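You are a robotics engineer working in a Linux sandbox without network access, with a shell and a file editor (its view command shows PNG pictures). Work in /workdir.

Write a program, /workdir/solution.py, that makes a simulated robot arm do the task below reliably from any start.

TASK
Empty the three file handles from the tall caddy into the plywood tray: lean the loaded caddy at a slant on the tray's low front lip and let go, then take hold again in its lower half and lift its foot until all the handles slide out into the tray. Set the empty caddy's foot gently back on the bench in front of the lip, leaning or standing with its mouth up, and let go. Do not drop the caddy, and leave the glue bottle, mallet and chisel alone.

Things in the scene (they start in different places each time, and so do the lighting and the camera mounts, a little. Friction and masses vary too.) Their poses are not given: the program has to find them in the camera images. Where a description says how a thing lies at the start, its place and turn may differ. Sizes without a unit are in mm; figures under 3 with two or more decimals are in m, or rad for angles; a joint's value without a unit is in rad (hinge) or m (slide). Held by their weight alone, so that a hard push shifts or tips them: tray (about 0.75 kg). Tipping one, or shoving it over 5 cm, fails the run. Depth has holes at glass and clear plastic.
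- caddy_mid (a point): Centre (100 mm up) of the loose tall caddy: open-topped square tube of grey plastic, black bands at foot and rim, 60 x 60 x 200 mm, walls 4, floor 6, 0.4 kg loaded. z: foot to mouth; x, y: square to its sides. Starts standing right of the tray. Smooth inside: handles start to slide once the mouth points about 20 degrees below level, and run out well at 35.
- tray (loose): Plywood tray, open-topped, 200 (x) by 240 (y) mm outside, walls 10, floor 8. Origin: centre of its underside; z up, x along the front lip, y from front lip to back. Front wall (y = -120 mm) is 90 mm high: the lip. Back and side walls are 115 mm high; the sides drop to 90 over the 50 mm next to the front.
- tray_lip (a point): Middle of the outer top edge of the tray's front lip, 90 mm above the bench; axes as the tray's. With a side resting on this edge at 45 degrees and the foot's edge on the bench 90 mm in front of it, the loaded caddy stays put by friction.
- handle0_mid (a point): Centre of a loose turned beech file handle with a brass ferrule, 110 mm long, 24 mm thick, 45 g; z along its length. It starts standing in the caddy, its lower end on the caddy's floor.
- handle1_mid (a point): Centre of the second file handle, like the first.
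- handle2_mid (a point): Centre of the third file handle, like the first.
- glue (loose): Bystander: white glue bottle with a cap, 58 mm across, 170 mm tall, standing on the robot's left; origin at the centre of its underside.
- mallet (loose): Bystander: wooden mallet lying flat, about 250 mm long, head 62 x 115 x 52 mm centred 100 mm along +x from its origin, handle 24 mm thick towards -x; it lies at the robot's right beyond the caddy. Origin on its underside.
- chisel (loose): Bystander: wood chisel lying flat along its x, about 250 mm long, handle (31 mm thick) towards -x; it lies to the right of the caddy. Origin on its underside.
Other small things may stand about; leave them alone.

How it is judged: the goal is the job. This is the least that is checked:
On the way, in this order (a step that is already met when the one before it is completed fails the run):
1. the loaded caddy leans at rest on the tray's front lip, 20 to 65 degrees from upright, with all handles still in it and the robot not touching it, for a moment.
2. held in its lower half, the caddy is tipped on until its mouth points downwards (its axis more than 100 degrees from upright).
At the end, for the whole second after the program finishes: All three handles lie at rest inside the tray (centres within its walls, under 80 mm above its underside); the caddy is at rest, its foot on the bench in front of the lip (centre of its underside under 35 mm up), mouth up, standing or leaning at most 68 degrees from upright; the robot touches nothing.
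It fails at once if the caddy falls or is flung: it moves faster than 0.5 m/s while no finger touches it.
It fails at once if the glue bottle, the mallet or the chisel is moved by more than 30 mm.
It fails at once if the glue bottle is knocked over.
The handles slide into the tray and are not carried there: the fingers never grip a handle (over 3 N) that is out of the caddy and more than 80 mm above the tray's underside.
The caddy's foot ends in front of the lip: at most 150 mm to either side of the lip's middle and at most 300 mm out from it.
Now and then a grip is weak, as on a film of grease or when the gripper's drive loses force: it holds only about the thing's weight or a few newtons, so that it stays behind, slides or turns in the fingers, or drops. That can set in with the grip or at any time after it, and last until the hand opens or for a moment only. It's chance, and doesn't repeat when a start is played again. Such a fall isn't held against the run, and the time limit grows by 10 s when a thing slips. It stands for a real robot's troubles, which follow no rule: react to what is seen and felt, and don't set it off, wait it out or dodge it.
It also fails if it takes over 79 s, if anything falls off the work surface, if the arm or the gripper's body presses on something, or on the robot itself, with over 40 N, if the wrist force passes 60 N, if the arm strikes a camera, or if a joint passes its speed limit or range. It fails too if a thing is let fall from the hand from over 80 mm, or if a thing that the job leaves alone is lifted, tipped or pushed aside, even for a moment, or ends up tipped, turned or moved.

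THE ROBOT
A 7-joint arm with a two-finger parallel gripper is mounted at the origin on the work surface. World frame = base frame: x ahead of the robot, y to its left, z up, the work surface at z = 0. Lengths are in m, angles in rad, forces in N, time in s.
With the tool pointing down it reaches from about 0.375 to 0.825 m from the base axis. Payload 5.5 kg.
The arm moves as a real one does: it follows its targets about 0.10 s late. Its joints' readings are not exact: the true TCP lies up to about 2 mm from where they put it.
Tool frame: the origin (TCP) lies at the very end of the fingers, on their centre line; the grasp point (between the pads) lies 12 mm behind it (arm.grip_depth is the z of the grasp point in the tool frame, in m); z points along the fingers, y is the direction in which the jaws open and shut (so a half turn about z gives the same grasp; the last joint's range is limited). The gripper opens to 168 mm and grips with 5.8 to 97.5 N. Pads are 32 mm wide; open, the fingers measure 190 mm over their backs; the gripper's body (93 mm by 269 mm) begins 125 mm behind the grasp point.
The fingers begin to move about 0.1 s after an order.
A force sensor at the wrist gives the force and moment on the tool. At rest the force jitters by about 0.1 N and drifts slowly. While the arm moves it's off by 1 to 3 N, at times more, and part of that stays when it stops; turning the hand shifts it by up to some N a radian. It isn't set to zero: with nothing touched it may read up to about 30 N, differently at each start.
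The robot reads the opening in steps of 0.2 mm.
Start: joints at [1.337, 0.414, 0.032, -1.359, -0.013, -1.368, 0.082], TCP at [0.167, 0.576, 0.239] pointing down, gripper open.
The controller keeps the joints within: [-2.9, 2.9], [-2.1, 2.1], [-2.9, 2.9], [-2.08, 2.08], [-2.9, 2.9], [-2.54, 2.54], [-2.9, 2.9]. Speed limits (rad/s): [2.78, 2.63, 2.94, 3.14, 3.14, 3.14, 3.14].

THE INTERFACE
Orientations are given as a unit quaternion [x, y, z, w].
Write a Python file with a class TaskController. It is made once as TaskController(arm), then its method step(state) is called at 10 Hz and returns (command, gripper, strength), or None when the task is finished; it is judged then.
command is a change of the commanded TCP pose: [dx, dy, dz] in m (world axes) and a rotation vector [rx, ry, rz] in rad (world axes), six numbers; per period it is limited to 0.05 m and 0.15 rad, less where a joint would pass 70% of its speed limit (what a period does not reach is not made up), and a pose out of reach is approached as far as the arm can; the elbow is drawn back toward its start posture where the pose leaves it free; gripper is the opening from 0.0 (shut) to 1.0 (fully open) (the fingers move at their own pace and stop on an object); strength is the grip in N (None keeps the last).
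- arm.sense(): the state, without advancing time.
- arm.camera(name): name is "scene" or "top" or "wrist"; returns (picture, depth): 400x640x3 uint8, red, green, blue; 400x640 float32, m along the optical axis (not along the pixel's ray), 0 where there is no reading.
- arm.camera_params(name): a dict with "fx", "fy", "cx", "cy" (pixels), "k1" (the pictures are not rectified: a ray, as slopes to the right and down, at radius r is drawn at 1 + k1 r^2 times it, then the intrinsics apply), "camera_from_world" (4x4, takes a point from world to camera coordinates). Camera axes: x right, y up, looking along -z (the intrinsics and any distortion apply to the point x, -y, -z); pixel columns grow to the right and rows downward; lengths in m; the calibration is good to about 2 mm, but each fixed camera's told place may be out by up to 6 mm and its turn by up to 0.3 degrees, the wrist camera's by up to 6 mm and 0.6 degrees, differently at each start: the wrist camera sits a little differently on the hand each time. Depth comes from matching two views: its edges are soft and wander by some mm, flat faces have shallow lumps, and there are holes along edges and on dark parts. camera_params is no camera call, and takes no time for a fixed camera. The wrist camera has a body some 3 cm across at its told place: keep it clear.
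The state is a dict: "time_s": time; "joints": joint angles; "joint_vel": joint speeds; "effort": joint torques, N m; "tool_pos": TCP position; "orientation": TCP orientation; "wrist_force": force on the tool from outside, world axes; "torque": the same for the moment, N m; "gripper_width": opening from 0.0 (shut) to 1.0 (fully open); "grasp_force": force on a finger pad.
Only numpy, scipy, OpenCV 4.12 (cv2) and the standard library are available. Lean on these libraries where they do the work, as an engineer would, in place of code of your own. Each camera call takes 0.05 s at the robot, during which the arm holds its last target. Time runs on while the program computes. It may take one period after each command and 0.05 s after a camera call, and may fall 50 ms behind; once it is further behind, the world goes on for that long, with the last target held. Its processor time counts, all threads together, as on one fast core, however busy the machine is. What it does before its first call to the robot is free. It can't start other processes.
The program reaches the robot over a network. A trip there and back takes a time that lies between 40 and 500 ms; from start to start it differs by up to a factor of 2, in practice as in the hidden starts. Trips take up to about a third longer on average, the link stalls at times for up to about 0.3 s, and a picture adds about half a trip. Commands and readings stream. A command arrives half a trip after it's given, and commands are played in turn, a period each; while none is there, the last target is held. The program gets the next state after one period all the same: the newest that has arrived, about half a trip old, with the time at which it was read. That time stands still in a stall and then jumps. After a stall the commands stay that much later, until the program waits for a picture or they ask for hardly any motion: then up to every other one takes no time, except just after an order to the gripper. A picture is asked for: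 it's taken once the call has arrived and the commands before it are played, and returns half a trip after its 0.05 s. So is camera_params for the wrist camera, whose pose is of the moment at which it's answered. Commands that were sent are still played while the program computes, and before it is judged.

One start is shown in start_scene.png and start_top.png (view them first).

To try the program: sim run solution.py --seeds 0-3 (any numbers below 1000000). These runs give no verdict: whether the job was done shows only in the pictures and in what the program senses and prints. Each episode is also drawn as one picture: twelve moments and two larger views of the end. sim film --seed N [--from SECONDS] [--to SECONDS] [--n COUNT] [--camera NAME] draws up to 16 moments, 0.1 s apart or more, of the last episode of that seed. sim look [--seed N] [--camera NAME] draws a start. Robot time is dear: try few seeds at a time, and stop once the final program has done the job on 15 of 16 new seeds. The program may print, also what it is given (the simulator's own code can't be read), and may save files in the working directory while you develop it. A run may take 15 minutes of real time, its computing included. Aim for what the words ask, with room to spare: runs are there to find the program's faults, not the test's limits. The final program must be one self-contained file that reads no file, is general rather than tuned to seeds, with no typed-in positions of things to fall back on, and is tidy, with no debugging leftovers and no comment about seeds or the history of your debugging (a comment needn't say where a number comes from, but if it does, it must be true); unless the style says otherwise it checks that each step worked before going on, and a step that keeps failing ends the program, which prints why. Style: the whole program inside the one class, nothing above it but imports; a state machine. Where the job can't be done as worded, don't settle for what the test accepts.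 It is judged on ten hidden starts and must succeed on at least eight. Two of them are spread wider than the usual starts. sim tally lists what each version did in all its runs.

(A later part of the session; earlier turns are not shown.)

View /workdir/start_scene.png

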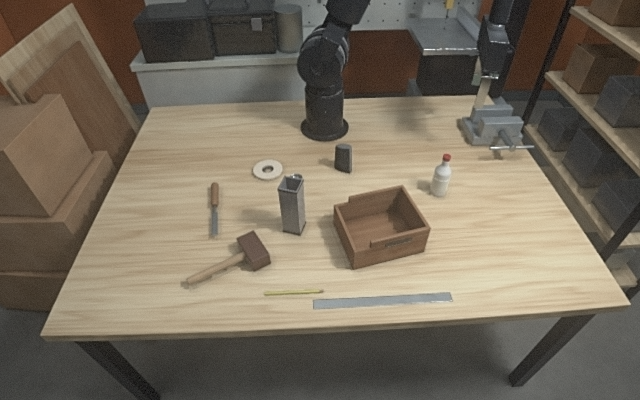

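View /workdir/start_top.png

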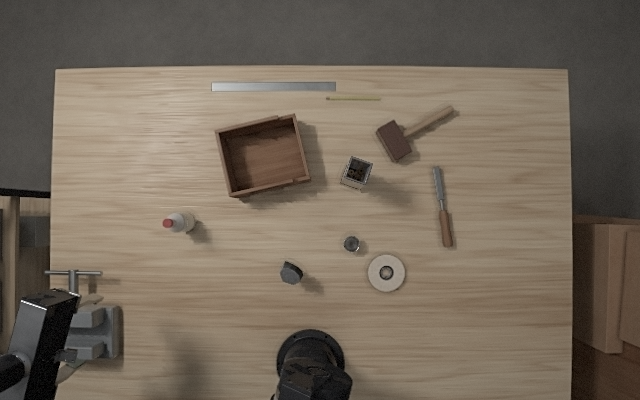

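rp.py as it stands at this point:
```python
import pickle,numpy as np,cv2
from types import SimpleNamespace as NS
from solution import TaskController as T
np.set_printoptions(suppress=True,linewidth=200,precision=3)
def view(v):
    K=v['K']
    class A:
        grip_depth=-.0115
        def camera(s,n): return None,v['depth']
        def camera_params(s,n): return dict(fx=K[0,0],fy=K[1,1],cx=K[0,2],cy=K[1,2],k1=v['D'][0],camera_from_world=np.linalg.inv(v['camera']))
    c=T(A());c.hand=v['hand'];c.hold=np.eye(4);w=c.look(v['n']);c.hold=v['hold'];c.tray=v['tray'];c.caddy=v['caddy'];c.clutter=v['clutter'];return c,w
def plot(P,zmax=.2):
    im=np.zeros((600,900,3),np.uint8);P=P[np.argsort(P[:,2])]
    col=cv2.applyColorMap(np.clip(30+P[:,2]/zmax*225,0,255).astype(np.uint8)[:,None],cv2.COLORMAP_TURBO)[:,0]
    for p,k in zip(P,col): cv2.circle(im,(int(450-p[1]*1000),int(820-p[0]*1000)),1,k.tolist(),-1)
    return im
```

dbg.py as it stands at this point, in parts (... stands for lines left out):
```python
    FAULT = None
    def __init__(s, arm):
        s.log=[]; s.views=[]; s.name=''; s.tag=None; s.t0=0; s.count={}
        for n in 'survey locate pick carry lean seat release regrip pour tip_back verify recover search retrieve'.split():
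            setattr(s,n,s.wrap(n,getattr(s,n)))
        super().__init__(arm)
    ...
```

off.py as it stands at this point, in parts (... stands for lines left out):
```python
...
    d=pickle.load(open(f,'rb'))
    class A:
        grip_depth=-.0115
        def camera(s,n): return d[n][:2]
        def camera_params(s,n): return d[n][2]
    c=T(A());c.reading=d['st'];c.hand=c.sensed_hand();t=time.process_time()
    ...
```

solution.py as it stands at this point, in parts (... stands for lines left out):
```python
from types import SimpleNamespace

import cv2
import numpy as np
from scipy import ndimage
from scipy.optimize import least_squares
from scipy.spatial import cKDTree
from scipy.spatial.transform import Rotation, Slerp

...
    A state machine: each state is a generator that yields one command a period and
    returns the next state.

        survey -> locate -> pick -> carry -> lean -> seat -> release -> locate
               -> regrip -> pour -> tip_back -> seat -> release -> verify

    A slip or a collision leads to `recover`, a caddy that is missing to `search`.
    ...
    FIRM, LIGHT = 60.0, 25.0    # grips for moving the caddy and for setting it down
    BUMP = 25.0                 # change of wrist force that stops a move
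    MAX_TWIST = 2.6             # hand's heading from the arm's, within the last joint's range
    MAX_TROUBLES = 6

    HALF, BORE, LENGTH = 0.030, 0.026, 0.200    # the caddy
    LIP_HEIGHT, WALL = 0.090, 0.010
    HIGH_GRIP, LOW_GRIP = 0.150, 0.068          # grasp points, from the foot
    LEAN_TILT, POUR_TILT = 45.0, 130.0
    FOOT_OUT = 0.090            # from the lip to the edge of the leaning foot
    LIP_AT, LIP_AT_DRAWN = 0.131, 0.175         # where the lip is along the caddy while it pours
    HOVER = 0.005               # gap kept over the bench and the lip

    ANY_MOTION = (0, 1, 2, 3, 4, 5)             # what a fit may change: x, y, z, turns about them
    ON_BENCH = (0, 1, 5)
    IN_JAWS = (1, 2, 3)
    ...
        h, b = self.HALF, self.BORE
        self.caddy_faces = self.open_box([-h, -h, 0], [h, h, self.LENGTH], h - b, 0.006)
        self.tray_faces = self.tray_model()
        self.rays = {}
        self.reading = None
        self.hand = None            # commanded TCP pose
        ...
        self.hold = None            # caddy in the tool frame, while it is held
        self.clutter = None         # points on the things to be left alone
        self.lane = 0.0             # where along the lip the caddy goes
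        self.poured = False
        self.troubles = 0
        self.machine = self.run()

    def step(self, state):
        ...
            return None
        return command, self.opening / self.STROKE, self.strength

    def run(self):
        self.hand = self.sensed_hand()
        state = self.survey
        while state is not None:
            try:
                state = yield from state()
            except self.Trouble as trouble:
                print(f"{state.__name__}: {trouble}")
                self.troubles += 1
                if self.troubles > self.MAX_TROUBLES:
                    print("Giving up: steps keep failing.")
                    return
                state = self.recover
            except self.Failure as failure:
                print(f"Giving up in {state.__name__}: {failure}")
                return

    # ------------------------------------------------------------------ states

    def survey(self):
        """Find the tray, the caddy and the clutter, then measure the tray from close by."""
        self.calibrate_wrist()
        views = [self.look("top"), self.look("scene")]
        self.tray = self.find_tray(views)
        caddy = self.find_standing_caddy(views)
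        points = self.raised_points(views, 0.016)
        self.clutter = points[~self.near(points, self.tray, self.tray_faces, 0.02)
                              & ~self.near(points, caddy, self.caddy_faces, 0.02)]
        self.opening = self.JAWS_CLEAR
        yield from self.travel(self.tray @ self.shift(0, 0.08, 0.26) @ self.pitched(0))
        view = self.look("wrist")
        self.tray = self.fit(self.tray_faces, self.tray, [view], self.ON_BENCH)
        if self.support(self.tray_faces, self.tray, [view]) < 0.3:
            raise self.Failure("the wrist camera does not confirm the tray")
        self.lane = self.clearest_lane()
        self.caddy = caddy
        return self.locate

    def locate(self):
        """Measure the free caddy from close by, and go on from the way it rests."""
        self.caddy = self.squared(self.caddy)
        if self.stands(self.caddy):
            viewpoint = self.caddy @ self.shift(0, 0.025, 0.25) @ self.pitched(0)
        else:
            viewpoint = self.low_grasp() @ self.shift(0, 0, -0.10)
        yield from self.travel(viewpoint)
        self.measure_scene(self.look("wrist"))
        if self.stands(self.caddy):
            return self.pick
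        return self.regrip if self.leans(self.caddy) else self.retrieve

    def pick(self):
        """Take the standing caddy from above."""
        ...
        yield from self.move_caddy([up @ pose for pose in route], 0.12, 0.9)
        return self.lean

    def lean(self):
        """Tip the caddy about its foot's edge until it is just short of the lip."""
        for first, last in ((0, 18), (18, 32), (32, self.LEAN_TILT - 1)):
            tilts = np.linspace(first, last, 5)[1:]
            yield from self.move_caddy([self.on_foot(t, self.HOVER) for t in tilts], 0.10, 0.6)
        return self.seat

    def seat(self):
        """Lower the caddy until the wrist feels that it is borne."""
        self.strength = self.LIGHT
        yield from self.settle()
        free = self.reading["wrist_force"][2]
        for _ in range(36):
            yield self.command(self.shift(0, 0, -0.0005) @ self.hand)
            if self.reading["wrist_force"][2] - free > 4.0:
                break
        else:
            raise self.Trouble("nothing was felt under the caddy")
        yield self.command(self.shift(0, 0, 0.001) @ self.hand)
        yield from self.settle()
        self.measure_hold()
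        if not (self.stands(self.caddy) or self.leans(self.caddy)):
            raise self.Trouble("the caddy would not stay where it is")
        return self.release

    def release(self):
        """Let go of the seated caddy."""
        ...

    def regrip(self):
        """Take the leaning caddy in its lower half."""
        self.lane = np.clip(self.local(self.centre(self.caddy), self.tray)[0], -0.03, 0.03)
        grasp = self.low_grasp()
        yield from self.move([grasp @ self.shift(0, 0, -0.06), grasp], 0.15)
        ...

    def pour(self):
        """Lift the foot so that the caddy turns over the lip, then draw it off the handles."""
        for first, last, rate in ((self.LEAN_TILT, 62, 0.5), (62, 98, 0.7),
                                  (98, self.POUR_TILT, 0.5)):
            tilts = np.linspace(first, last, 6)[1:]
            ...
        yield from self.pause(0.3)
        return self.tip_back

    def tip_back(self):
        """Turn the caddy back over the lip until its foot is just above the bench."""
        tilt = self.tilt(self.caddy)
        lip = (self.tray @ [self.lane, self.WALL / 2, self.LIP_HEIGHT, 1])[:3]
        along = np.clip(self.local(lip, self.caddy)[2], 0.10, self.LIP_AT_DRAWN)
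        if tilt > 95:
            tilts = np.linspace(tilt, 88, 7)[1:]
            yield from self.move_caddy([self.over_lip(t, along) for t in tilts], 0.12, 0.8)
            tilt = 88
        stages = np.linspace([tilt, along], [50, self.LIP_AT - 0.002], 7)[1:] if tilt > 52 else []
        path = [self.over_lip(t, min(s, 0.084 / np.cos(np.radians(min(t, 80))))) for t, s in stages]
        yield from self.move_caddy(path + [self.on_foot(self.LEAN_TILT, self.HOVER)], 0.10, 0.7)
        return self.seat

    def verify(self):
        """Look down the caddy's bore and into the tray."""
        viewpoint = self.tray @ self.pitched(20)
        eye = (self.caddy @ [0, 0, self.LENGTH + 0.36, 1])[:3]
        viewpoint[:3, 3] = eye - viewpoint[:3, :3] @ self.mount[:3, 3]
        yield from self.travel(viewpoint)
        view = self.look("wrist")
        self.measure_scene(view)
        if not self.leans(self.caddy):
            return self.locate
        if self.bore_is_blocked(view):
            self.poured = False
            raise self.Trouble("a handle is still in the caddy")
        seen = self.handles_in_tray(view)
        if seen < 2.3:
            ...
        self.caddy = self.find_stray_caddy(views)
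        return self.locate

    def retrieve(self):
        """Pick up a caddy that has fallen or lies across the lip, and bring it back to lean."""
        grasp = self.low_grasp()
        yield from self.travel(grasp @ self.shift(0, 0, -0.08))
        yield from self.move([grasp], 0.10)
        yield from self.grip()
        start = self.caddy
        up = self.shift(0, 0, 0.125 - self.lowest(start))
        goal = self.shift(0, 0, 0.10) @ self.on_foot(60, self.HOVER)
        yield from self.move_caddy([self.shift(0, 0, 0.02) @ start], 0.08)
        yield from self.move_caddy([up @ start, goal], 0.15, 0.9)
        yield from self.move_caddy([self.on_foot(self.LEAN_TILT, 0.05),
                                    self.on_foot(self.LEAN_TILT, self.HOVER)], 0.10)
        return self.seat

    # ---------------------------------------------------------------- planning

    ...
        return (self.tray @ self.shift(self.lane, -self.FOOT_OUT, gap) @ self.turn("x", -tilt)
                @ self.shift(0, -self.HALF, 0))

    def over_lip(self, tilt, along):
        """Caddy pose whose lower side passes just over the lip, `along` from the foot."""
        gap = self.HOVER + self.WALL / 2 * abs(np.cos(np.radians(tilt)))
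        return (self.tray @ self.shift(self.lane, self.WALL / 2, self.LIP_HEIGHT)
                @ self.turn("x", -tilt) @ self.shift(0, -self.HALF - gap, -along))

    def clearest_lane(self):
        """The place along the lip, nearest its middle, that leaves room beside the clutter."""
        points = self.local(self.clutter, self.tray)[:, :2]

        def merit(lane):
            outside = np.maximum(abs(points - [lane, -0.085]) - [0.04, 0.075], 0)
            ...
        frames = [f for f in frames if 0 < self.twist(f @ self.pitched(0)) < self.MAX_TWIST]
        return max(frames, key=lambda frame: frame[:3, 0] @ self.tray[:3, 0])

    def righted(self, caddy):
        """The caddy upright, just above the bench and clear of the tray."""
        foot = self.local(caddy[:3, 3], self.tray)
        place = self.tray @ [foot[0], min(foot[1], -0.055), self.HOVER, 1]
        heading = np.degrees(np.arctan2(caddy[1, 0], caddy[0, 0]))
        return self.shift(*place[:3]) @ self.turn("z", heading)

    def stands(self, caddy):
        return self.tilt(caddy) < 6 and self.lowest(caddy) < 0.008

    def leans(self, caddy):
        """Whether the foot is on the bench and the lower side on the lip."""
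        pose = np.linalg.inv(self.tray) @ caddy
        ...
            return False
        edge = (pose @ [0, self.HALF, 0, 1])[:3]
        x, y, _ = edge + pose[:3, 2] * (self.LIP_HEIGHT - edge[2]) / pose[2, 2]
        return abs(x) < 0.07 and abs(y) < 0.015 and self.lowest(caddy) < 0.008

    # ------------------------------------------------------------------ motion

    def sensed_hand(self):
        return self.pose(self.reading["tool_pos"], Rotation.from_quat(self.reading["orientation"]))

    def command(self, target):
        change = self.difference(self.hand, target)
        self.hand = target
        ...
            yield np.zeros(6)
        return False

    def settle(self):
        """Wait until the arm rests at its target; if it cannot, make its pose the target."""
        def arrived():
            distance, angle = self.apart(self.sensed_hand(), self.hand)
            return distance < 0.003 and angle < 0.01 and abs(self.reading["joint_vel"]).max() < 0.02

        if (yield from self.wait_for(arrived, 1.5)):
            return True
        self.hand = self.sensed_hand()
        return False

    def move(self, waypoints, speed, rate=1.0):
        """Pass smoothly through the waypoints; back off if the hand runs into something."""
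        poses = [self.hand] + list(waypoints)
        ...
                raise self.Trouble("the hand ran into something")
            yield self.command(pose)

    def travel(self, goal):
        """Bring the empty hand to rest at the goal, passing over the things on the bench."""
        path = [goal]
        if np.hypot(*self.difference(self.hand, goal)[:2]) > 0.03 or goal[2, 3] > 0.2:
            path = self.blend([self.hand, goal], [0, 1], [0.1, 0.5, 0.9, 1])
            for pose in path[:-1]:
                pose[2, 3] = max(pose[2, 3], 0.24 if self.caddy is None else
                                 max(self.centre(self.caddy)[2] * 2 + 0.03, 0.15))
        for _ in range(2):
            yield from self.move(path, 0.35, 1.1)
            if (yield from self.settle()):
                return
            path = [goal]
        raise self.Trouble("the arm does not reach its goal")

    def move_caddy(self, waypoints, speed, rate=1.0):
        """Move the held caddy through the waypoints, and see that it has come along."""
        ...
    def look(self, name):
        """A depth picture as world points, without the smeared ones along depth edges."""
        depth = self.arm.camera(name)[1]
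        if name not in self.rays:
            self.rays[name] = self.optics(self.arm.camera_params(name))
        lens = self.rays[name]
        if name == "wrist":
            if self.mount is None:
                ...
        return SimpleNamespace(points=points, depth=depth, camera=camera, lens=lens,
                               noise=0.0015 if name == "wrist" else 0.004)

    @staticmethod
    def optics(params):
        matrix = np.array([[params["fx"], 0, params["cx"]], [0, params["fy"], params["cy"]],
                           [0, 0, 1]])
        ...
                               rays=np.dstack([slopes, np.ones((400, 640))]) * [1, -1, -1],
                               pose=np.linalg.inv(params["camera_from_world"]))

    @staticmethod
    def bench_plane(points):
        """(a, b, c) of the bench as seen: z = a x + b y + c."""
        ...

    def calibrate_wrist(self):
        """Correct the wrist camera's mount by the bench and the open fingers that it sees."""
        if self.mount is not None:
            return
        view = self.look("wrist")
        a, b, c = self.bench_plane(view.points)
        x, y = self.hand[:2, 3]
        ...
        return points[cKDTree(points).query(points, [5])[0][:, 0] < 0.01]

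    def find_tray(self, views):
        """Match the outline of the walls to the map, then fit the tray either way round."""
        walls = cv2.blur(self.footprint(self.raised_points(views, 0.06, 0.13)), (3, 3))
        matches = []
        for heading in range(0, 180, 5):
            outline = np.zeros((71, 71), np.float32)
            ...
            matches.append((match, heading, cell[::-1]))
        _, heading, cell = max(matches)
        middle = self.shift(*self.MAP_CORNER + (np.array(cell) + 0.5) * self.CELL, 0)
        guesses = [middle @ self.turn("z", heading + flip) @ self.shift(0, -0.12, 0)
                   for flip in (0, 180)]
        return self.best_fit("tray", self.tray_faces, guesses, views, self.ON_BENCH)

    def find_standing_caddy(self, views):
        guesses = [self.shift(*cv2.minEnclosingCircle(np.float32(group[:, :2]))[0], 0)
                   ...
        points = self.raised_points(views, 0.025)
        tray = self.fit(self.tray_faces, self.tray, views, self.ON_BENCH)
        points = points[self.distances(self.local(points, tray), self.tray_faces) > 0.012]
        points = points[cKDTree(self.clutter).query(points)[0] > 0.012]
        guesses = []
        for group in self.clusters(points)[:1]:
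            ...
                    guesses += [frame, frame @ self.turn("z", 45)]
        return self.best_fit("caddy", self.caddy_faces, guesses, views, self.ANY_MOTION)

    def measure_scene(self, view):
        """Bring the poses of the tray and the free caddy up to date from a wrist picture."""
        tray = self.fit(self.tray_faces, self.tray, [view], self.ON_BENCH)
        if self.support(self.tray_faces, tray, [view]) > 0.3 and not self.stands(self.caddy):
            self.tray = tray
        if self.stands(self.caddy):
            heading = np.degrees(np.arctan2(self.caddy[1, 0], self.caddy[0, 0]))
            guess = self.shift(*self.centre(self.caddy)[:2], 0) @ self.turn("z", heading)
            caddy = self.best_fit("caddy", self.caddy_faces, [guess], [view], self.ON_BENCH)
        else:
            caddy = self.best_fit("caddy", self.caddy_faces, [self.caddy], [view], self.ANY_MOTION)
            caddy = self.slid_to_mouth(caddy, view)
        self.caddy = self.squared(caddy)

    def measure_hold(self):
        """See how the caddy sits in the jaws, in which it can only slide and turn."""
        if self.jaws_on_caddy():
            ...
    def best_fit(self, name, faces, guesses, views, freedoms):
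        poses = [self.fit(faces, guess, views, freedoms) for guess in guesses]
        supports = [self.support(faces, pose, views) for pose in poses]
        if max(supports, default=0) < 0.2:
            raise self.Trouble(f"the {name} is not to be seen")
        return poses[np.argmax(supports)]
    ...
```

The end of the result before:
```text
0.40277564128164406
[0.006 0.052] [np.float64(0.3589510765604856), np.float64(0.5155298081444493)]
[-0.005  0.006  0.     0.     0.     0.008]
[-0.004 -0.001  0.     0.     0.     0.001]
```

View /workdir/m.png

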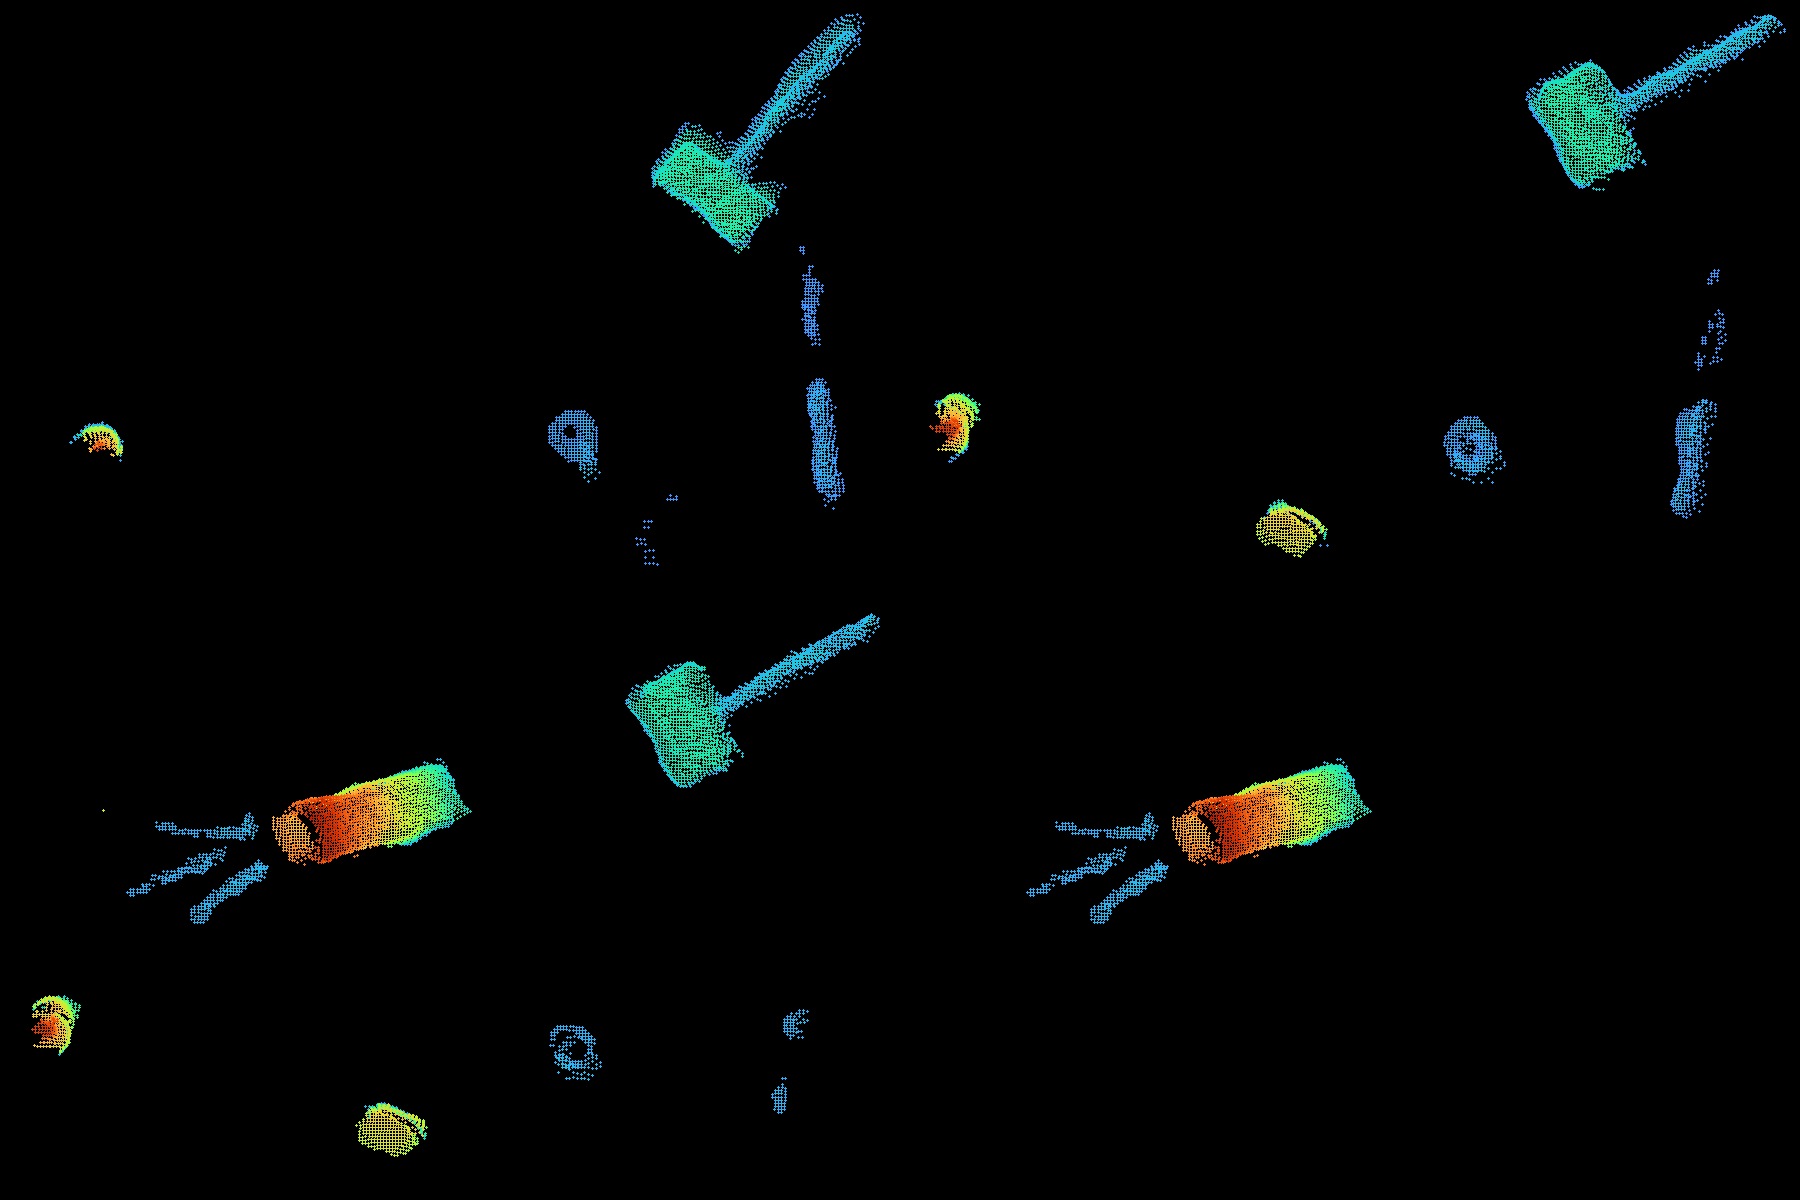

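```bash
cd /workdir; cat > ed.py <<'E'
import re
s=open('solution.py').read()
def rep(a,b):
    global s
    assert s.count(a)==1,(s.count(a),a); s=s.replace(a,b)
def fn(name,new):
    global s
    m=re.search(r'(    @staticmethod\n)?    def %s\(.*?(?=\n    (def |@static|# ---)|\Z)'%name,s,re.S); assert m,name
    s=s[:m.start()]+(new.strip('\n')+'\n' if new else '')+s[m.end()+(0 if new else 1):]
def save(): open('solution.py','w').write(s)
E
cat > e1.py <<'E'
from ed import *
rep("from types","from collections import Counter\nfrom types")
rep("from scipy import ndimage\n","")
rep("from scipy.spatial import","from scipy.sparse.csgraph import connected_components\nfrom scipy.spatial import")
rep("survey -> locate -> pick -> carry -> lean -> seat -> release -> locate\n               -> regrip","survey -> inspect_tray -> locate -> pick -> carry -> lean -> seat -> release\n               -> locate -> regrip")
rep("    MAX_TROUBLES = 6\n","    MAX_VISITS = 8              # to any one state\n")
rep("""    LEAN_TILT, POUR_TILT = 45.0, 130.0
    FOOT_OUT = 0.090            # from the lip to the edge of the leaning foot
""","""    LEAN_TILTS, POUR_TILT = (45, 40, 35), 130
""")
rep("    HOVER = 0.005               # gap kept over the bench and the lip\n","    HOVER = 0.005               # gap kept over the bench and the lip\n    OVERHEAD = 0.235            # height at which the fingers pass over the standing caddy\n")
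rep("self.rays = {}","self.lenses = {}")
rep("name not in self.rays:\n            self.rays[name]","name not in self.lenses:\n            self.lenses[name]")
rep("lens = self.rays[name]","lens = self.lenses[name]")
rep("        self.poured = False\n        self.troubles = 0\n","        self.lean_tilt = self.LEAN_TILTS[0]\n        self.poured = False\n")
fn('run','''
    def run(self):
        self.hand = self.sensed_hand()
        state, visits = self.survey, Counter()
        while state is not None:
            name = state.__name__
            visits[name] += 1
            try:
                if visits[name] > self.MAX_VISITS:
                    raise self.Failure(f"no progress after {self.MAX_VISITS} tries")
                state = yield from state()
            except self.Trouble as trouble:
                print(f"Trouble in {name}: {trouble}.")
                state = self.recover
            except self.Failure as failure:
                print(f"Giving up in {name}: {failure}.")
                return
''')
fn('survey','''
    def survey(self):
        """Find the tray, the caddy and the clutter with the fixed cameras."""
        yield from self.settle()
        if self.mount is None:
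            self.calibrate_wrist()
        views = [self.look("top"), self.look("scene")]
        self.tray = self.find_tray(views)
        self.caddy = self.find_standing_caddy(views)
        points = self.raised_points(views, 0.013)
        self.clutter = points[~self.near(points, self.tray, self.tray_faces, 0.025)
                              & ~self.near(points, self.caddy, self.caddy_faces, 0.025)]
        return self.inspect_tray

    def inspect_tray(self):
        """Measure the tray from close by, and choose where the caddy is to lean."""
        self.opening = self.JAWS_CLEAR
        yield from self.travel(self.tray @ self.shift(0, 0.08, 0.26) @ self.pitched(0))
        tray = self.best_fit("tray", self.tray_faces, [self.tray], [self.look("wrist")],
                             self.ON_BENCH)
        camera_error = tray[:3, 3] - self.tray[:3, 3]
        self.tray, self.caddy = tray, self.shift(*camera_error) @ self.caddy
        self.clutter += camera_error
        self.lane, self.lean_tilt = self.clearest_site()
        return self.locate
''')
rep("        return self.regrip if self.leans(self.caddy) else self.retrieve\n","""        if self.leans(self.caddy):
            return self.verify if self.poured else self.regrip
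        return self.retrieve
""")
fn('lean','''
    def lean(self):
        """Tip the caddy about its foot's edge until it is just short of the lip."""
        for tilts in np.split(np.linspace(0, self.lean_tilt - 1, 12), [5, 9]):
            yield from self.move_caddy([self.on_foot(t, self.HOVER) for t in tilts], 0.10, 0.6)
        return self.seat
''')
fn('seat','''
    def seat(self):
        """Lower the caddy until the wrist feels that it is borne, and see that it can stay."""
        self.strength = self.LIGHT
        yield from self.settle()
        forces, creep = [], 0.0005
        for _ in range(round((self.lowest(self.caddy) + 0.008) / creep)):
            forces.append(self.reading["wrist_force"][2])
            if forces[-1] - np.median(forces) > 2.5:
                overshoot = self.reading["tool_pos"][2] - self.hand[2, 3]
                yield self.command(self.shift(0, 0, np.clip(overshoot, 0, 0.003)) @ self.hand)
                break
            yield self.command(self.shift(0, 0, -creep) @ self.hand)
        self.measure_hold()
        if not (self.stands(self.caddy) or self.leans(self.caddy)):
            raise self.Trouble("the caddy would not stay where it is")
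        return self.release
''')
rep("self.tray)[0], -0.03, 0.03)","self.tray)[0], -0.05, 0.05)")
rep("((self.LEAN_TILT, 62, 0.5)","((self.tilt(self.caddy), 62, 0.5)")
fn('tip_back','''
    def tip_back(self):
        """Turn the caddy back over the lip until its foot is just above the bench."""
        tilt = self.tilt(self.caddy)
        lip = (self.tray @ [self.lane, self.WALL / 2, self.LIP_HEIGHT, 1])[:3]
        along = np.clip(self.local(lip, self.caddy)[2], 0.10, self.LIP_AT_DRAWN)
        if tilt > 95:
            tilts = np.linspace(tilt, 88, 7)[1:]
            yield from self.move_caddy([self.over_lip(t, along) for t in tilts], 0.12, 0.8)
            tilt = tilts[-1]
        path = [self.on_foot(self.lean_tilt, self.HOVER)]
        if tilt > self.lean_tilt + 7:
            stages = np.linspace([tilt, along], [self.lean_tilt + 5, self.LIP_AT], 7)[1:]
            path = [self.over_lip(*stage) for stage in stages] + path
        yield from self.move_caddy(path, 0.10, 0.7)
        return self.seat
''')
rep("""            self.poured = False
            raise self.Trouble("a handle is still in the caddy")
""","""            print("A handle is still in the caddy: pouring again.")
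            self.poured = False
            return self.locate
""")
fn('retrieve','''
    def retrieve(self):
        """Pick up a caddy that has fallen or lies across the lip, and bring it back to lean."""
        grasp = self.low_grasp()
        yield from self.move([grasp @ self.shift(0, 0, -0.08), grasp], 0.10)
        yield from self.grip()
        start = self.caddy
        yield from self.move_caddy([self.shift(0, 0, 0.02) @ start], 0.08)
        lifted = self.shift(0, 0, 0.10 - self.lowest(start)) @ start
        goal = self.on_foot(self.lean_tilt, 0.08)
        via = self.halfway(*(pose @ np.linalg.inv(self.hold) for pose in (lifted, goal)))
        yield from self.move_caddy([lifted, via @ self.hold, goal], 0.15, 0.9)
        yield from self.move_caddy([self.on_foot(self.lean_tilt, self.HOVER)], 0.10)
        return self.seat
''')
fn('on_foot','''
    def foot_out(self, lean_tilt):
        """How far in front of the lip the leaning caddy's foot touches the bench."""
        return self.LIP_HEIGHT * np.tan(np.radians(lean_tilt))

    def on_foot(self, tilt, gap):
        """Caddy pose with the edge of its foot in front of the lip, `gap` above the bench."""
        return (self.tray @ self.shift(self.lane, -self.foot_out(self.lean_tilt), gap)
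                @ self.turn("x", -tilt) @ self.shift(0, -self.HALF, 0))
''')
fn('over_lip','''
    def over_lip(self, tilt, along):
        """Caddy pose whose lower side passes just over the lip, at most `along` from the foot."""
        rise = np.cos(np.radians(tilt))
        if along * rise > self.LIP_HEIGHT:
            along = self.LIP_HEIGHT / rise
        gap = self.HOVER + self.WALL / 2 * abs(rise)
        return (self.tray @ self.shift(self.lane, self.WALL / 2, self.LIP_HEIGHT)
                @ self.turn("x", -tilt) @ self.shift(0, -self.HALF - gap, -along))
''')
fn('clearest_lane','''
    def clearest_site(self):
        """Lane and tilt for leaning: the lip's middle and 45 degrees, unless clutter is near."""
        points = self.local(self.clutter, self.tray)[:, :2]
        sites = []
        for tilt in self.LEAN_TILTS:
            half = self.foot_out(tilt) / 2 + self.HALF
            for lane in np.linspace(-0.05, 0.05, 11):
                room = (abs(points - [lane, -half]) - [self.HALF, half]).max(axis=1).min(initial=0.03)
                sites.append((room - 0.3 * abs(lane) + 0.001 * tilt, room, lane, tilt))
        _, room, lane, tilt = max(sites)
        if room < 0:
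            raise self.Failure("there is no room for the caddy in front of the lip")
        return lane, tilt
''')
rep("self.lowest(caddy) < 0.008\n\n    def leans","self.lowest(caddy) < 0.012\n\n    def leans")
fn('settle','''
    def settle(self):
        """Wait until the hand is at its target; if it does not get there, hold it where it is."""
        def arrived():
            return (self.apart(self.sensed_hand(), self.hand) < [0.003, 0.008]).all()

        if (yield from self.wait_for(arrived, 1.5)):
            yield from self.pause(0.2)
            return True
        self.hand = self.sensed_hand()
        return False
''')
fn('travel','''
    def travel(self, goal):
        """Bring the empty hand to rest at the goal, passing over the things on the bench."""
        if abs(self.twist(goal)) > self.MAX_TWIST + 0.2:
            raise self.Failure("the wrist cannot turn far enough")
        poses = [self.hand, self.halfway(self.hand, goal), goal]
        path = self.blend(poses, [0, 0.5, 1], [0.05, 0.5, 0.9])
        for pose in path:
            pose[2, 3] = max(pose[2, 3], self.OVERHEAD)
        for waypoints in (path + [goal], [goal]):
            yield from self.move(waypoints, 0.35, 1.1)
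            if (yield from self.settle()):
                return
        raise self.Trouble("the arm does not reach its goal")
''')
rep("""    def sensed_hand(self):
        return self.pose(self.reading["tool_pos"], Rotation.from_quat(self.reading["orientation"]))
""","""    def sensed_hand(self):
        reading = self.arm.sense()
        return self.pose(reading["tool_pos"], Rotation.from_quat(reading["orientation"]))
""")
rep("""        if self.mount is not None:
            return
        view""","        view")
fn('footprint','')
fn('clusters','''
    @staticmethod
    def clusters(points):
        """The points in connected groups, the largest first."""
        if len(points) == 0:
            return []
        tree = cKDTree(points)
        count, labels = connected_components(
            tree.sparse_distance_matrix(tree, 0.012, output_type="coo_matrix"))
        groups = [points[labels == label] for label in range(count)]
        return sorted((group for group in groups if len(group) > 60), key=len, reverse=True)
''')
rep("""then fit the tray either way round.\"\"\"
        walls = cv2.blur(self.footprint(self.raised_points(views, 0.06, 0.13)), (3, 3))
""","""and take the lower end for the lip.\"\"\"
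        points = self.raised_points(views, 0.06, 0.13)
        walls = np.zeros(self.MAP_CELLS, np.float32)
        walls[tuple(self.cells(points)[0].T)] = 1
        walls = cv2.blur(walls, (3, 3))
""")
rep("""        guesses = [middle @ self.turn("z", heading + flip) @ self.shift(0, -0.12, 0)
                   for flip in (0, 180)]
        return self.best_fit("tray", self.tray_faces, guesses, views, self.ON_BENCH)
""","""        ends = [middle @ self.turn("z", heading + flip) @ self.shift(0, -0.12, 0)
                for flip in (0, 180)]
        high = points[points[:, 2] > self.LIP_HEIGHT + 0.008]
        above_lip = [(abs(self.local(high, end)[:, :2] - [0, 0.015]) < [0.11, 0.025]).all(axis=1).sum()
                     for end in ends]
        return self.best_fit("tray", self.tray_faces, [ends[np.argmin(above_lip)]], views,
                             self.ON_BENCH)
""")
rep("        points = points[cKDTree(self.clutter)","        points = points[(points[:, 2] > 0.045) | ~self.near(points, tray, self.tray_faces, 0)]\n        points = points[cKDTree(self.clutter)")
fn('measure_scene','''
    def measure_scene(self, view):
        """Bring the poses of the free caddy, and of the tray if it shows, up to date."""
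        if self.stands(self.caddy):
            guess = self.upright(self.caddy, *self.centre(self.caddy)[:2], 0)
            guesses = [guess @ self.turn("z", angle) for angle in (0, 25, -25)]
            caddy = self.best_fit("caddy", self.caddy_faces, guesses, [view], self.ON_BENCH)
        else:
            tray = self.fit(self.tray_faces, self.tray, [view], self.ON_BENCH)
            if self.support(self.tray_faces, tray, [view]) > 0.3:
                self.tray = tray
            caddy = self.best_fit("caddy", self.caddy_faces, [self.caddy], [view], self.ANY_MOTION)
            caddy = self.slid_to_mouth(caddy, view)
        self.caddy = self.squared(caddy)
''')
fn('righted','''
    def righted(self, caddy):
        """The caddy upright, just above the bench and clear of the tray."""
        x, y, _ = self.local(caddy[:3, 3], self.tray)
        return self.upright(caddy, *(self.tray @ [x, min(y, -0.055), self.HOVER, 1])[:3])
''')
rep("max(supports, default=0) < 0.2:","max(supports, default=0) < (0.25 if len(views) == 1 else 0.1):")
rep('''    @staticmethod
    def twist(hand):''','''    def halfway(self, start, end):
        """The hand pose between two others, turning the way round that the last joint allows."""
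        bearing = np.angle(complex(*end[:2, 3]) / complex(*start[:2, 3]))
        half = self.turn("z", np.degrees(self.twist(end) - self.twist(start) + bearing) / 2)
        pose = self.blend([half @ start, half.T @ end], [0, 1], [0.5])[0]
        pose[:3, 3] = (start[:3, 3] + end[:3, 3]) / 2
        return pose

    def upright(self, caddy, x, y, z):
        """The caddy standing at a place, with its heading kept."""
        return self.shift(x, y, z) @ self.turn("z", np.angle(complex(*caddy[:2, 0]), deg=True))

    @staticmethod
    def twist(hand):''')
save()
E
python3 e1.py; sed -i "s/'survey locate/'survey inspect_tray locate/" dbg.py; sed -i "s/        def camera(s,n): return d/        def sense(s): return d['st']\n&/" off.py; OPENBLAS_NUM_THREADS=1 python3 off.py && python3 -c "
from rp import *
log,V=pickle.load(open(f'data/run_81feeaa0.pkl','rb'))
c,a=view(V[-2]);_,b=view(V[-1]);print(c.apart(c.squared(c.find_stray_caddy([a,b])),c.caddy))" && cat solution.py dbg.py > dev.py && sim run dev.py --seeds 2-5
```

```text
[ 0.079   0.0171 -0.2373] [0.591 0.019] 2.9 0.71 0.66 [ 0.511 -0.168] -28.6 0.46 [0.14 0.08 0.04]
[ 0.0822  0.0148 -0.2347] [0.462 0.016] -17.0 0.63 0.57 [ 0.533 -0.082] -0.9 0.36 [0.13 0.08 0.1 ]
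[ 0.0776  0.0175 -0.2427] [0.569 0.071] -14.4 0.7 0.65 [ 0.555 -0.235] -37.6 0.44 [0.13 0.08 0.05]
[ 0.0751  0.0166 -0.2402] [0.582 0.096] -7.3 0.69 0.61 [ 0.482 -0.209] 35.8 0.42 [0.13 0.08 0.04]
[ 0.0837  0.0176 -0.2402] [0.58  0.023] -14.1 0.69 0.61 [ 0.54  -0.101] 40.9 0.41 [0.12 0.08 0.05]
[ 0.0808  0.0214 -0.2359] [0.592 0.121] 15.6 0.68 0.59 [ 0.482 -0.223] 14.9 0.25 [0.12 0.08 0.04]
[0.197 3.127]
seed 2: ran (34.26 s, 0.38 s of it while the program computed)
  peaks (forces smoothed over 0.04 s; joint_speed as a share of its limit): {'wrist_N': 6.64, 'joint_speed': 0.47}
  printed:
    0.0 survey
    tag 95553c40
    0.1 inspect_tray
    3.9 locate
        scene foot [  -7.1 -131.3   -0. ] tilt 0.0 yaw -34.4 low -0.0 sup 0.46 cpu 0.04 tray [580.1  19.8] -14.4 sup 0.66 lane 0.000
    5.5 pick
        hold foot [  -7.3 -131.6    1. ] tilt 0.1 yaw -34.4 low 1.0 sup 0.52 cpu 0.01 tcp [  0.5 137.5] pitch 0.1
    8.2 carry
        lift 0.016
        hold foot [  -7.8 -132.3   15.6] tilt 0.0 yaw -34.4 low 15.6 sup 0.52 cpu 0.01 tcp [  1.1 138.9] pitch -0.0
        hold foot [  -0.  -119.8   16.1] tilt 0.0 yaw 0.0 low 16.0 sup 0.52 cpu 0.01 tcp [  1.  138.8] pitch 0.0
    10.2 lean
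        hold foot [  -0.  -119.1   13.3] tilt 16.1 yaw 0.0 low 5.0 sup 0.53 cpu 0.01 tcp [  1.1 138.9] pitch -0.1
        hold foot [   0.  -115.    20.9] tilt 31.8 yaw 0.0 low 5.1 sup 0.54 cpu 0.01 tcp [  1.1 138.6] pitch 0.1
        hold foot [   0.  -111.6   25.5] tilt 44.0 yaw 0.0 low 4.7 sup 0.48 cpu 0.02 tcp [  0.9 138.8] pitch 0.1
    13.2 seat
        hold foot [   0.  -111.8   22.4] tilt 44.0 yaw 0.0 low 1.5 sup 0.47 cpu 0.01 tcp [  1.  138.9] pitch 0.1
    14.8 release
    15.4 locate
        scene foot [  -1.3 -114.    20.2] tilt 45.2 yaw 0.3 low -1.2 sup 0.42 cpu 0.04 tray [582.8  19.1] -14.5 sup 0.62 lane 0.000
    17.9 regrip
        hold foot [  -1.3 -114.5   20.9] tilt 45.3 yaw 0.3 low -0.5 sup 0.33 cpu 0.01 tcp [20.1 66.2] pitch -85.1
    20.2 pour
        hold foot [  -1.9 -127.8   61.6] tilt 62.0 yaw 0.0 low 35.1 sup 0.35 cpu 0.01 tcp [20.1 65.8] pitch -85.1
        hold foot [  -1.9 -119.5  143.4] tilt 98.0 yaw -0.0 low 86.0 sup 0.35 cpu 0.01 tcp [20.  65.6] pitch -85.1
        hold foot [ -1.9 -52.9 188.8] tilt 130.2 yaw -0.0 low 36.7 sup 0.31 cpu 0.08 tcp [20.1 42.4] pitch -85.3
    Trouble in pour: the caddy slipped by 23 mm and 0 degrees.
    24.4 recover
        hold foot [ -1.9 -70.2 203.5] tilt 130.3 yaw -0.0 low 51.2 sup 0.34 cpu 0.08 tcp [20.  65.3] pitch -85.4
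    24.9 tip_back
        hold foot [  -1.9 -127.5  120.6] tilt 88.0 yaw 0.0 low 90.6 sup 0.36 cpu 0.01 tcp [20.  65.8] pitch -85.4
        hold foot [  -1.9 -111.3   26.2] tilt 45.0 yaw 0.0 low 4.9 sup 0.35 cpu 0.01 tcp [20.1 65.9] pitch -85.4
    28.0 seat
        hold foot [  -1.9 -111.    21.4] tilt 44.4 yaw 0.0 low 0.4 sup 0.34 cpu 0.01 tcp [20.1 65.9] pitch -84.8
    29.7 release
    30.3 verify
        scene foot [  -6.  -107.6   17.3] tilt 43.9 yaw -1.1 low -3.7 sup 0.34 cpu 0.03 tray [578.7  20.6] -14.3 sup 0.65 lane -0.002
    Done: the empty caddy leans on the lip; the tray shows 2.4 handles' worth.
seed 3: ran (36.31 s, 0.3 s of it while the program computed)
  peaks (forces smoothed over 0.04 s; joint_speed as a share of its limit): {'wrist_N': 9.05, 'joint_speed': 0.42}
  printed:
    0.0 survey
    tag 23131950
    0.1 inspect_tray
    3.8 locate
        scene foot [ -87.2 -186.7    0. ] tilt 0.0 yaw -32.7 low 0.0 sup 0.44 cpu 0.03 tray [590.3  23.2] 2.8 sup 0.27 lane 0.000
    5.7 pick
        hold foot [ -87.3 -186.9    1.6] tilt 0.2 yaw -32.7 low 1.5 sup 0.49 cpu 0.01 tcp [  0.7 136.9] pitch 0.2
    8.2 carry
        lift 0.016
        hold foot [ -87.6 -187.3   17.7] tilt 0.1 yaw -32.7 low 17.6 sup 0.48 cpu 0.01 tcp [  0.9 136.8] pitch 0.1
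        hold foot [   0.  -120.    15.8] tilt 0.0 yaw 0.0 low 15.8 sup 0.49 cpu 0.01 tcp [  0.8 137. ] pitch 0.1
    10.5 lean
        hold foot [   0.  -118.4   13.2] tilt 15.9 yaw -0.0 low 5.0 sup 0.52 cpu 0.01 tcp [  0.8 136.9] pitch 0.2
        hold foot [   0.  -115.7   21.1] tilt 32.1 yaw -0.0 low 5.2 sup 0.53 cpu 0.01 tcp [  0.8 136.9] pitch 0.1
        hold foot [   0. -111.   25.] tilt 43.6 yaw 0.0 low 4.3 sup 0.46 cpu 0.01 tcp [  0.6 137. ] pitch 0.5
    13.6 seat
        hold foot [   0.  -108.8   22.1] tilt 42.6 yaw 0.0 low 1.8 sup 0.46 cpu 0.01 tcp [1.000e-01 1.371e+02] pitch 1.5
    14.8 release
    15.4 locate
        scene foot [  -2.3 -111.4   19.2] tilt 44.0 yaw -0.1 low -1.6 sup 0.40 cpu 0.04 tray [591.5  23.4] 2.7 sup 0.56 lane 0.000
    17.9 regrip
        hold foot [  -2.3 -112.4   20.4] tilt 44.6 yaw -0.1 low -0.7 sup 0.36 cpu 0.01 tcp [20.3 66.3] pitch -85.5
    20.3 pour
        hold foot [  -2.2 -126.3   57.2] tilt 60.7 yaw 0.0 low 31.0 sup 0.36 cpu 0.01 tcp [17.1 66.3] pitch -84.3
        hold foot [  -2.2 -119.8  143.6] tilt 98.0 yaw -0.0 low 86.0 sup 0.34 cpu 0.01 tcp [17.1 66.4] pitch -84.3
        hold foot [ -2.2 -70.3 203.3] tilt 130.2 yaw -0.0 low 51.3 sup 0.35 cpu 0.02 tcp [17.1 65.9] pitch -84.5
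        hold foot [ -2.2 -94.1 239.3] tilt 134.0 yaw -0.0 low 78.7 sup 0.36 cpu 0.01 tcp [17.1 66. ] pitch -84.6
    27.1 tip_back
        hold foot [  -2.2 -171.7  119. ] tilt 88.0 yaw -0.0 low 89.0 sup 0.35 cpu 0.01 tcp [17.1 66.5] pitch -84.5
        hold foot [  -2.2 -111.2   26.2] tilt 45.0 yaw -0.0 low 5.0 sup 0.36 cpu 0.01 tcp [17.1 66.5] pitch -84.5
    30.1 seat
        hold foot [  -2.2 -110.5   22.4] tilt 44.3 yaw -0.0 low 1.4 sup 0.36 cpu 0.01 tcp [17.1 66.1] pitch -83.9
    31.8 release
    32.4 verify
        scene foot [ 1.000e-01 -1.066e+02  1.730e+01] tilt 43.5 yaw 0.1 low -3.5 sup 0.32 cpu 0.03 tray [588.8  24. ] 2.8 sup 0.69 lane -0.002
    Done: the empty caddy leans on the lip; the tray shows 2.6 handles' worth.
seed 4: ran (37.28 s, 0.38 s of it while the program computed)
  peaks (forces smoothed over 0.04 s; joint_speed as a share of its limit): {'wrist_N': 10.06, 'joint_speed': 0.51}
  printed:
    0.0 survey
    tag aaf9e0a0
    0.1 inspect_tray
    3.8 locate
        scene foot [  63.9 -295.3    0. ] tilt 0.0 yaw -21.6 low 0.0 sup 0.42 cpu 0.04 tray [573.5  70.4] -14.3 sup 0.13 lane 0.000
    5.9 pick
        hold foot [  64.  -295.2    0.4] tilt 0.1 yaw -21.6 low 0.4 sup 0.46 cpu 0.01 tcp [  0.  138.1] pitch 0.1
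    8.4 carry
        lift 0.016
        hold foot [  63.9 -295.3   16.4] tilt 0.0 yaw -21.6 low 16.4 sup 0.46 cpu 0.01 tcp [ -0.  138.1] pitch 0.0
        hold foot [   0.  -119.5   15.7] tilt 0.2 yaw 0.0 low 15.6 sup 0.46 cpu 0.01 tcp [-1.000e-01  1.384e+02] pitch 0.2
    11.4 lean
        hold foot [   0.  -119.4   13.8] tilt 16.2 yaw 0.0 low 5.4 sup 0.48 cpu 0.01 tcp [ -0. 138.] pitch -0.0
        hold foot [   0.  -115.1   20.8] tilt 31.9 yaw 0.0 low 5.0 sup 0.48 cpu 0.01 tcp [ -0.  137.9] pitch 0.1
        hold foot [   0.  -111.5   25.8] tilt 44.0 yaw 0.0 low 5.0 sup 0.46 cpu 0.01 tcp [  0.  137.9] pitch 0.2
    14.4 seat
        hold foot [   0.  -106.6   20.8] tilt 41.5 yaw 0.0 low 0.9 sup 0.45 cpu 0.02 tcp [ -1.1 138.3] pitch 2.6
    15.6 release
    16.2 locate
        scene foot [   0.3 -107.6   18.5] tilt 42.9 yaw 0.4 low -2.4 sup 0.42 cpu 0.04 tray [575.6  69.5] -14.3 sup 0.57 lane 0.000
    18.7 regrip
        hold foot [   0.3 -107.4   18.7] tilt 42.9 yaw 0.4 low -2.2 sup 0.36 cpu 0.01 tcp [19.4 66.1] pitch -85.1
    21.1 pour
        hold foot [  -1.4 -127.8   61.8] tilt 62.1 yaw -0.0 low 35.3 sup 0.35 cpu 0.01 tcp [19.4 65.6] pitch -85.1
        hold foot [  -1.4 -120.3  143.7] tilt 98.0 yaw 0.0 low 86.1 sup 0.35 cpu 0.01 tcp [19.4 66.2] pitch -85.1
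        hold foot [ -1.4 -70.3 203.4] tilt 130.3 yaw -0.0 low 51.2 sup 0.35 cpu 0.01 tcp [19.4 65.9] pitch -85.4
        hold foot [ -1.4 -94.4 239.5] tilt 134.0 yaw 0.0 low 79.0 sup 0.34 cpu 0.01 tcp [19.4 66.3] pitch -85.4
    27.8 tip_back
        hold foot [  -1.4 -170.6  119. ] tilt 88.0 yaw -0.0 low 89.0 sup 0.35 cpu 0.01 tcp [19.4 65.7] pitch -85.4
        hold foot [  -1.4 -111.2   26.2] tilt 45.0 yaw 0.0 low 5.0 sup 0.35 cpu 0.02 tcp [19.4 65.7] pitch -85.4
    30.8 seat
        hold foot [  -1.4 -110.9   20.6] tilt 44.6 yaw 0.0 low -0.4 sup 0.36 cpu 0.01 tcp [19.4 65.6] pitch -85.0
    32.7 release
    33.3 verify
        scene foot [   1.1 -108.9   18.8] tilt 44.6 yaw 0.8 low -2.7 sup 0.36 cpu 0.04 tray [572.2  71.4] -14.1 sup 0.73 lane -0.001
    Done: the empty caddy leans on the lip; the tray shows 2.4 handles' worth.
seed 5: stopped at 86.82 s: the arm or the gripper's body pressed on something with over 40 N (arm upper2 on table_c0) (86.82 s, 0.83 s of it while the program computed)
  peaks (forces smoothed over 0.04 s; joint_speed as a share of its limit): {'wrist_N': 20.69, 'joint_speed': 0.74}
  printed:
    0.0 survey
    tag 8b9d0a40
    0.1 inspect_tray
    3.6 locate
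        scene foot [ -58.3 -313.     0. ] tilt 0.0 yaw -44.7 low 0.0 sup 0.48 cpu 0.04 tray [582.5  98.1] -7.6 sup 0.10 lane 0.000
    5.7 pick
        hold foot [ -58.4 -313.     0.5] tilt 0.0 yaw -44.7 low 0.5 sup 0.46 cpu 0.01 tcp [  0.2 138. ] pitch 0.0
    8.3 carry
        lift 0.016
        hold foot [ -58.2 -312.8   16.5] tilt 0.1 yaw -44.7 low 16.4 sup 0.46 cpu 0.01 tcp [  0.2 138. ] pitch 0.1
        hold foot [   0.  -120.4   16.1] tilt 0.2 yaw 0.0 low 16.0 sup 0.46 cpu 0.01 tcp [1.000e-01 1.379e+02] pitch -0.0
    11.3 lean
        hold foot [   0.  -118.7   13.2] tilt 16.0 yaw 0.0 low 5.0 sup 0.44 cpu 0.01 tcp [1.000e-01 1.379e+02] pitch 0.0
        hold foot [   0.  -115.3   20.7] tilt 31.9 yaw 0.0 low 4.9 sup 0.46 cpu 0.01 tcp [1.00e-01 1.38e+02] pitch 0.1
        hold foot [   0.  -111.7   25.9] tilt 44.1 yaw 0.0 low 5.0 sup 0.40 cpu 0.01 tcp [1.000e-01 1.381e+02] pitch 0.0
    14.3 seat
        hold foot [   0.  -108.5   21. ] tilt 42.5 yaw 0.0 low 0.7 sup 0.41 cpu 0.01 tcp [ -0.6 138.2] pitch 1.6
    15.6 release
    16.2 locate
        scene foot [  -3.1 -108.5   19.2] tilt 43.5 yaw -1.4 low -2.1 sup 0.38 cpu 0.04 tray [585.5  97.1] -7.6 sup 0.57 lane 0.000
    18.7 regrip
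        hold foot [  -3.1 -108.8   19.7] tilt 43.6 yaw -1.4 low -1.7 sup 0.34 cpu 0.01 tcp [19.8 66.2] pitch -85.1
    21.0 pour
        hold foot [   0.2 -129.    61.2] tilt 62.2 yaw -0.0 low 34.7 sup 0.35 cpu 0.01 tcp [19.7 67.1] pitch -85.3
        hold foot [   0.2 -119.9  143.5] tilt 98.0 yaw 0.0 low 86.1 sup 0.36 cpu 0.01 tcp [19.6 67.1] pitch -85.3
        hold foot [ 2.000e-01 -6.930e+01  2.025e+02] tilt 131.1 yaw 0.0 low 48.5 sup 0.36 cpu 0.02 tcp [18.6 65.7] pitch -86.4
        hold foot [ 2.000e-01 -9.420e+01  2.392e+02] tilt 134.0 yaw 0.0 low 78.8 sup 0.36 cpu 0.01 tcp [18.6 65.7] pitch -86.4
    27.6 tip_back
        hold foot [   0.2 -171.1  119. ] tilt 88.0 yaw 0.0 low 89.0 sup 0.36 cpu 0.01 tcp [18.6 65.6] pitch -86.3
        hold foot [   0.2 -111.2   26.2] tilt 45.0 yaw 0.0 low 5.0 sup 0.35 cpu 0.01 tcp [18.6 65.6] pitch -86.3
    30.6 seat
        hold foot [   0.2 -111.2   20.3] tilt 44.9 yaw 0.0 low -0.8 sup 0.36 cpu 0.01 tcp [18.7 65.7] pitch -86.2
    32.6 release
    33.2 verify
    Trouble in verify: the caddy is not to be seen.
    35.5 recover
    36.0 search
    37.3 locate
        scene foot [  2.7  29.6 164.4] tilt 135.1 yaw -179.6 low 1.4 sup 0.41 cpu 0.04 tray [580.8  99.1] -7.6 sup 0.18 lane 0.000
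    41.5 retrieve
        hold foot [  2.7  30.  163.8] tilt 135.0 yaw -179.6 low 1.0 sup 0.35 cpu 0.01 tcp [18.8 66.1] pitch -84.9
        hold foot [  2.7  30.  183.8] tilt 135.0 yaw -179.6 low 21.0 sup 0.36 cpu 0.01 tcp [18.8 66.2] pitch -84.9
        hold foot [   0.2 -111.1  101.2] tilt 44.9 yaw 0.0 low 80.0 sup 0.36 cpu 0.01 tcp [18.8 66.1] pitch -84.9
        hold foot [   0.2 -111.2   26.2] tilt 45.0 yaw 0.0 low 5.0 sup 0.36 cpu 0.01 tcp [18.8 66.1] pitch -84.9
    51.2 seat
        hold foot [   0.2 -111.3   21.1] tilt 44.6 yaw 0.0 low 0.1 sup 0.35 cpu 0.02 tcp [18.9 66.4] pitch -84.4
    52.9 release
    53.5 verify
    Trouble in verify: the caddy is not to be seen.
    55.9 recover
    56.5 search
    57.8 locate
        scene foot [  -2.8 -199.7   30. ] tilt 89.9 yaw -0.5 low -0.1 sup 0.44 cpu 0.03 tray [581.   98.5] -7.6 sup 0.14 lane 0.000
    60.7 retrieve
        hold foot [  -2.8 -200.2   29.7] tilt 90.0 yaw -0.5 low -0.3 sup 0.33 cpu 0.01 tcp [19.1 66.9] pitch -85.1
        hold foot [  -2.9 -203.5   59.7] tilt 98.8 yaw -0.5 low -0.6 sup 0.33 cpu 0.08 tcp [17.9 73.8] pitch -93.9
    Trouble in retrieve: the caddy slipped by 7 mm and 9 degrees.
    64.2 recover
        hold foot [  -2.9 -203.5   60.2] tilt 99.3 yaw -0.5 low -1.7 sup 0.35 cpu 0.02 tcp [17.9 74. ] pitch -94.4
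    64.6 tip_back
        hold foot [   0.2 -177.5  122.2] tilt 90.7 yaw -0.0 low 89.8 sup 0.32 cpu 0.01 tcp [17.4 81.1] pitch -97.1
        hold foot [   0.2 -111.4   26. ] tilt 45.0 yaw 0.0 low 4.8 sup 0.33 cpu 0.01 tcp [17.5 81.5] pitch -97.1
    67.9 seat
        hold foot [   0.2 -112.1   20.5] tilt 45.6 yaw 0.0 low -0.9 sup 0.33 cpu 0.01 tcp [17.5 81.6] pitch -97.7
    70.0 release
    70.6 verify
    Trouble in verify: the caddy is not to be seen.
    73.0 recover
    73.4 search
    74.8 locate
        scene foot [  2.9  -9.3 120. ] tilt 119.6 yaw 179.0 low -5.3 sup 0.38 cpu 0.04 tray [584.9 129.8] -7.5 sup 0.10 lane 0.000
    79.1 retrieve
        hold foot [  2.8 -11.3 118.2] tilt 119.4 yaw 179.0 low -6.6 sup 0.29 cpu 0.07 tcp [19.  63.6] pitch -84.8
        hold foot [  3.1   0.8 145.1] tilt 119.5 yaw 179.0 low 20.2 sup 0.33 cpu 0.07 tcp [19.1 77.5] pitch -84.8
    Trouble in retrieve: the caddy slipped by 14 mm and 0 degrees.
    82.6 recover
        hold foot [  3.1   0.9 145. ] tilt 119.4 yaw 179.0 low 20.2 sup 0.33 cpu 0.01 tcp [19.  77.6] pitch -84.8
    83.0 tip_back
seed 2 drawn, picture: /workdir/pics/film_12_2.png
seed 3 drawn, picture: /workdir/pics/film_12_3.png
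seed 4 drawn, picture: /workdir/pics/film_12_4.png
seed 5 drawn, picture: /workdir/pics/film_12_5.png
4 run
```

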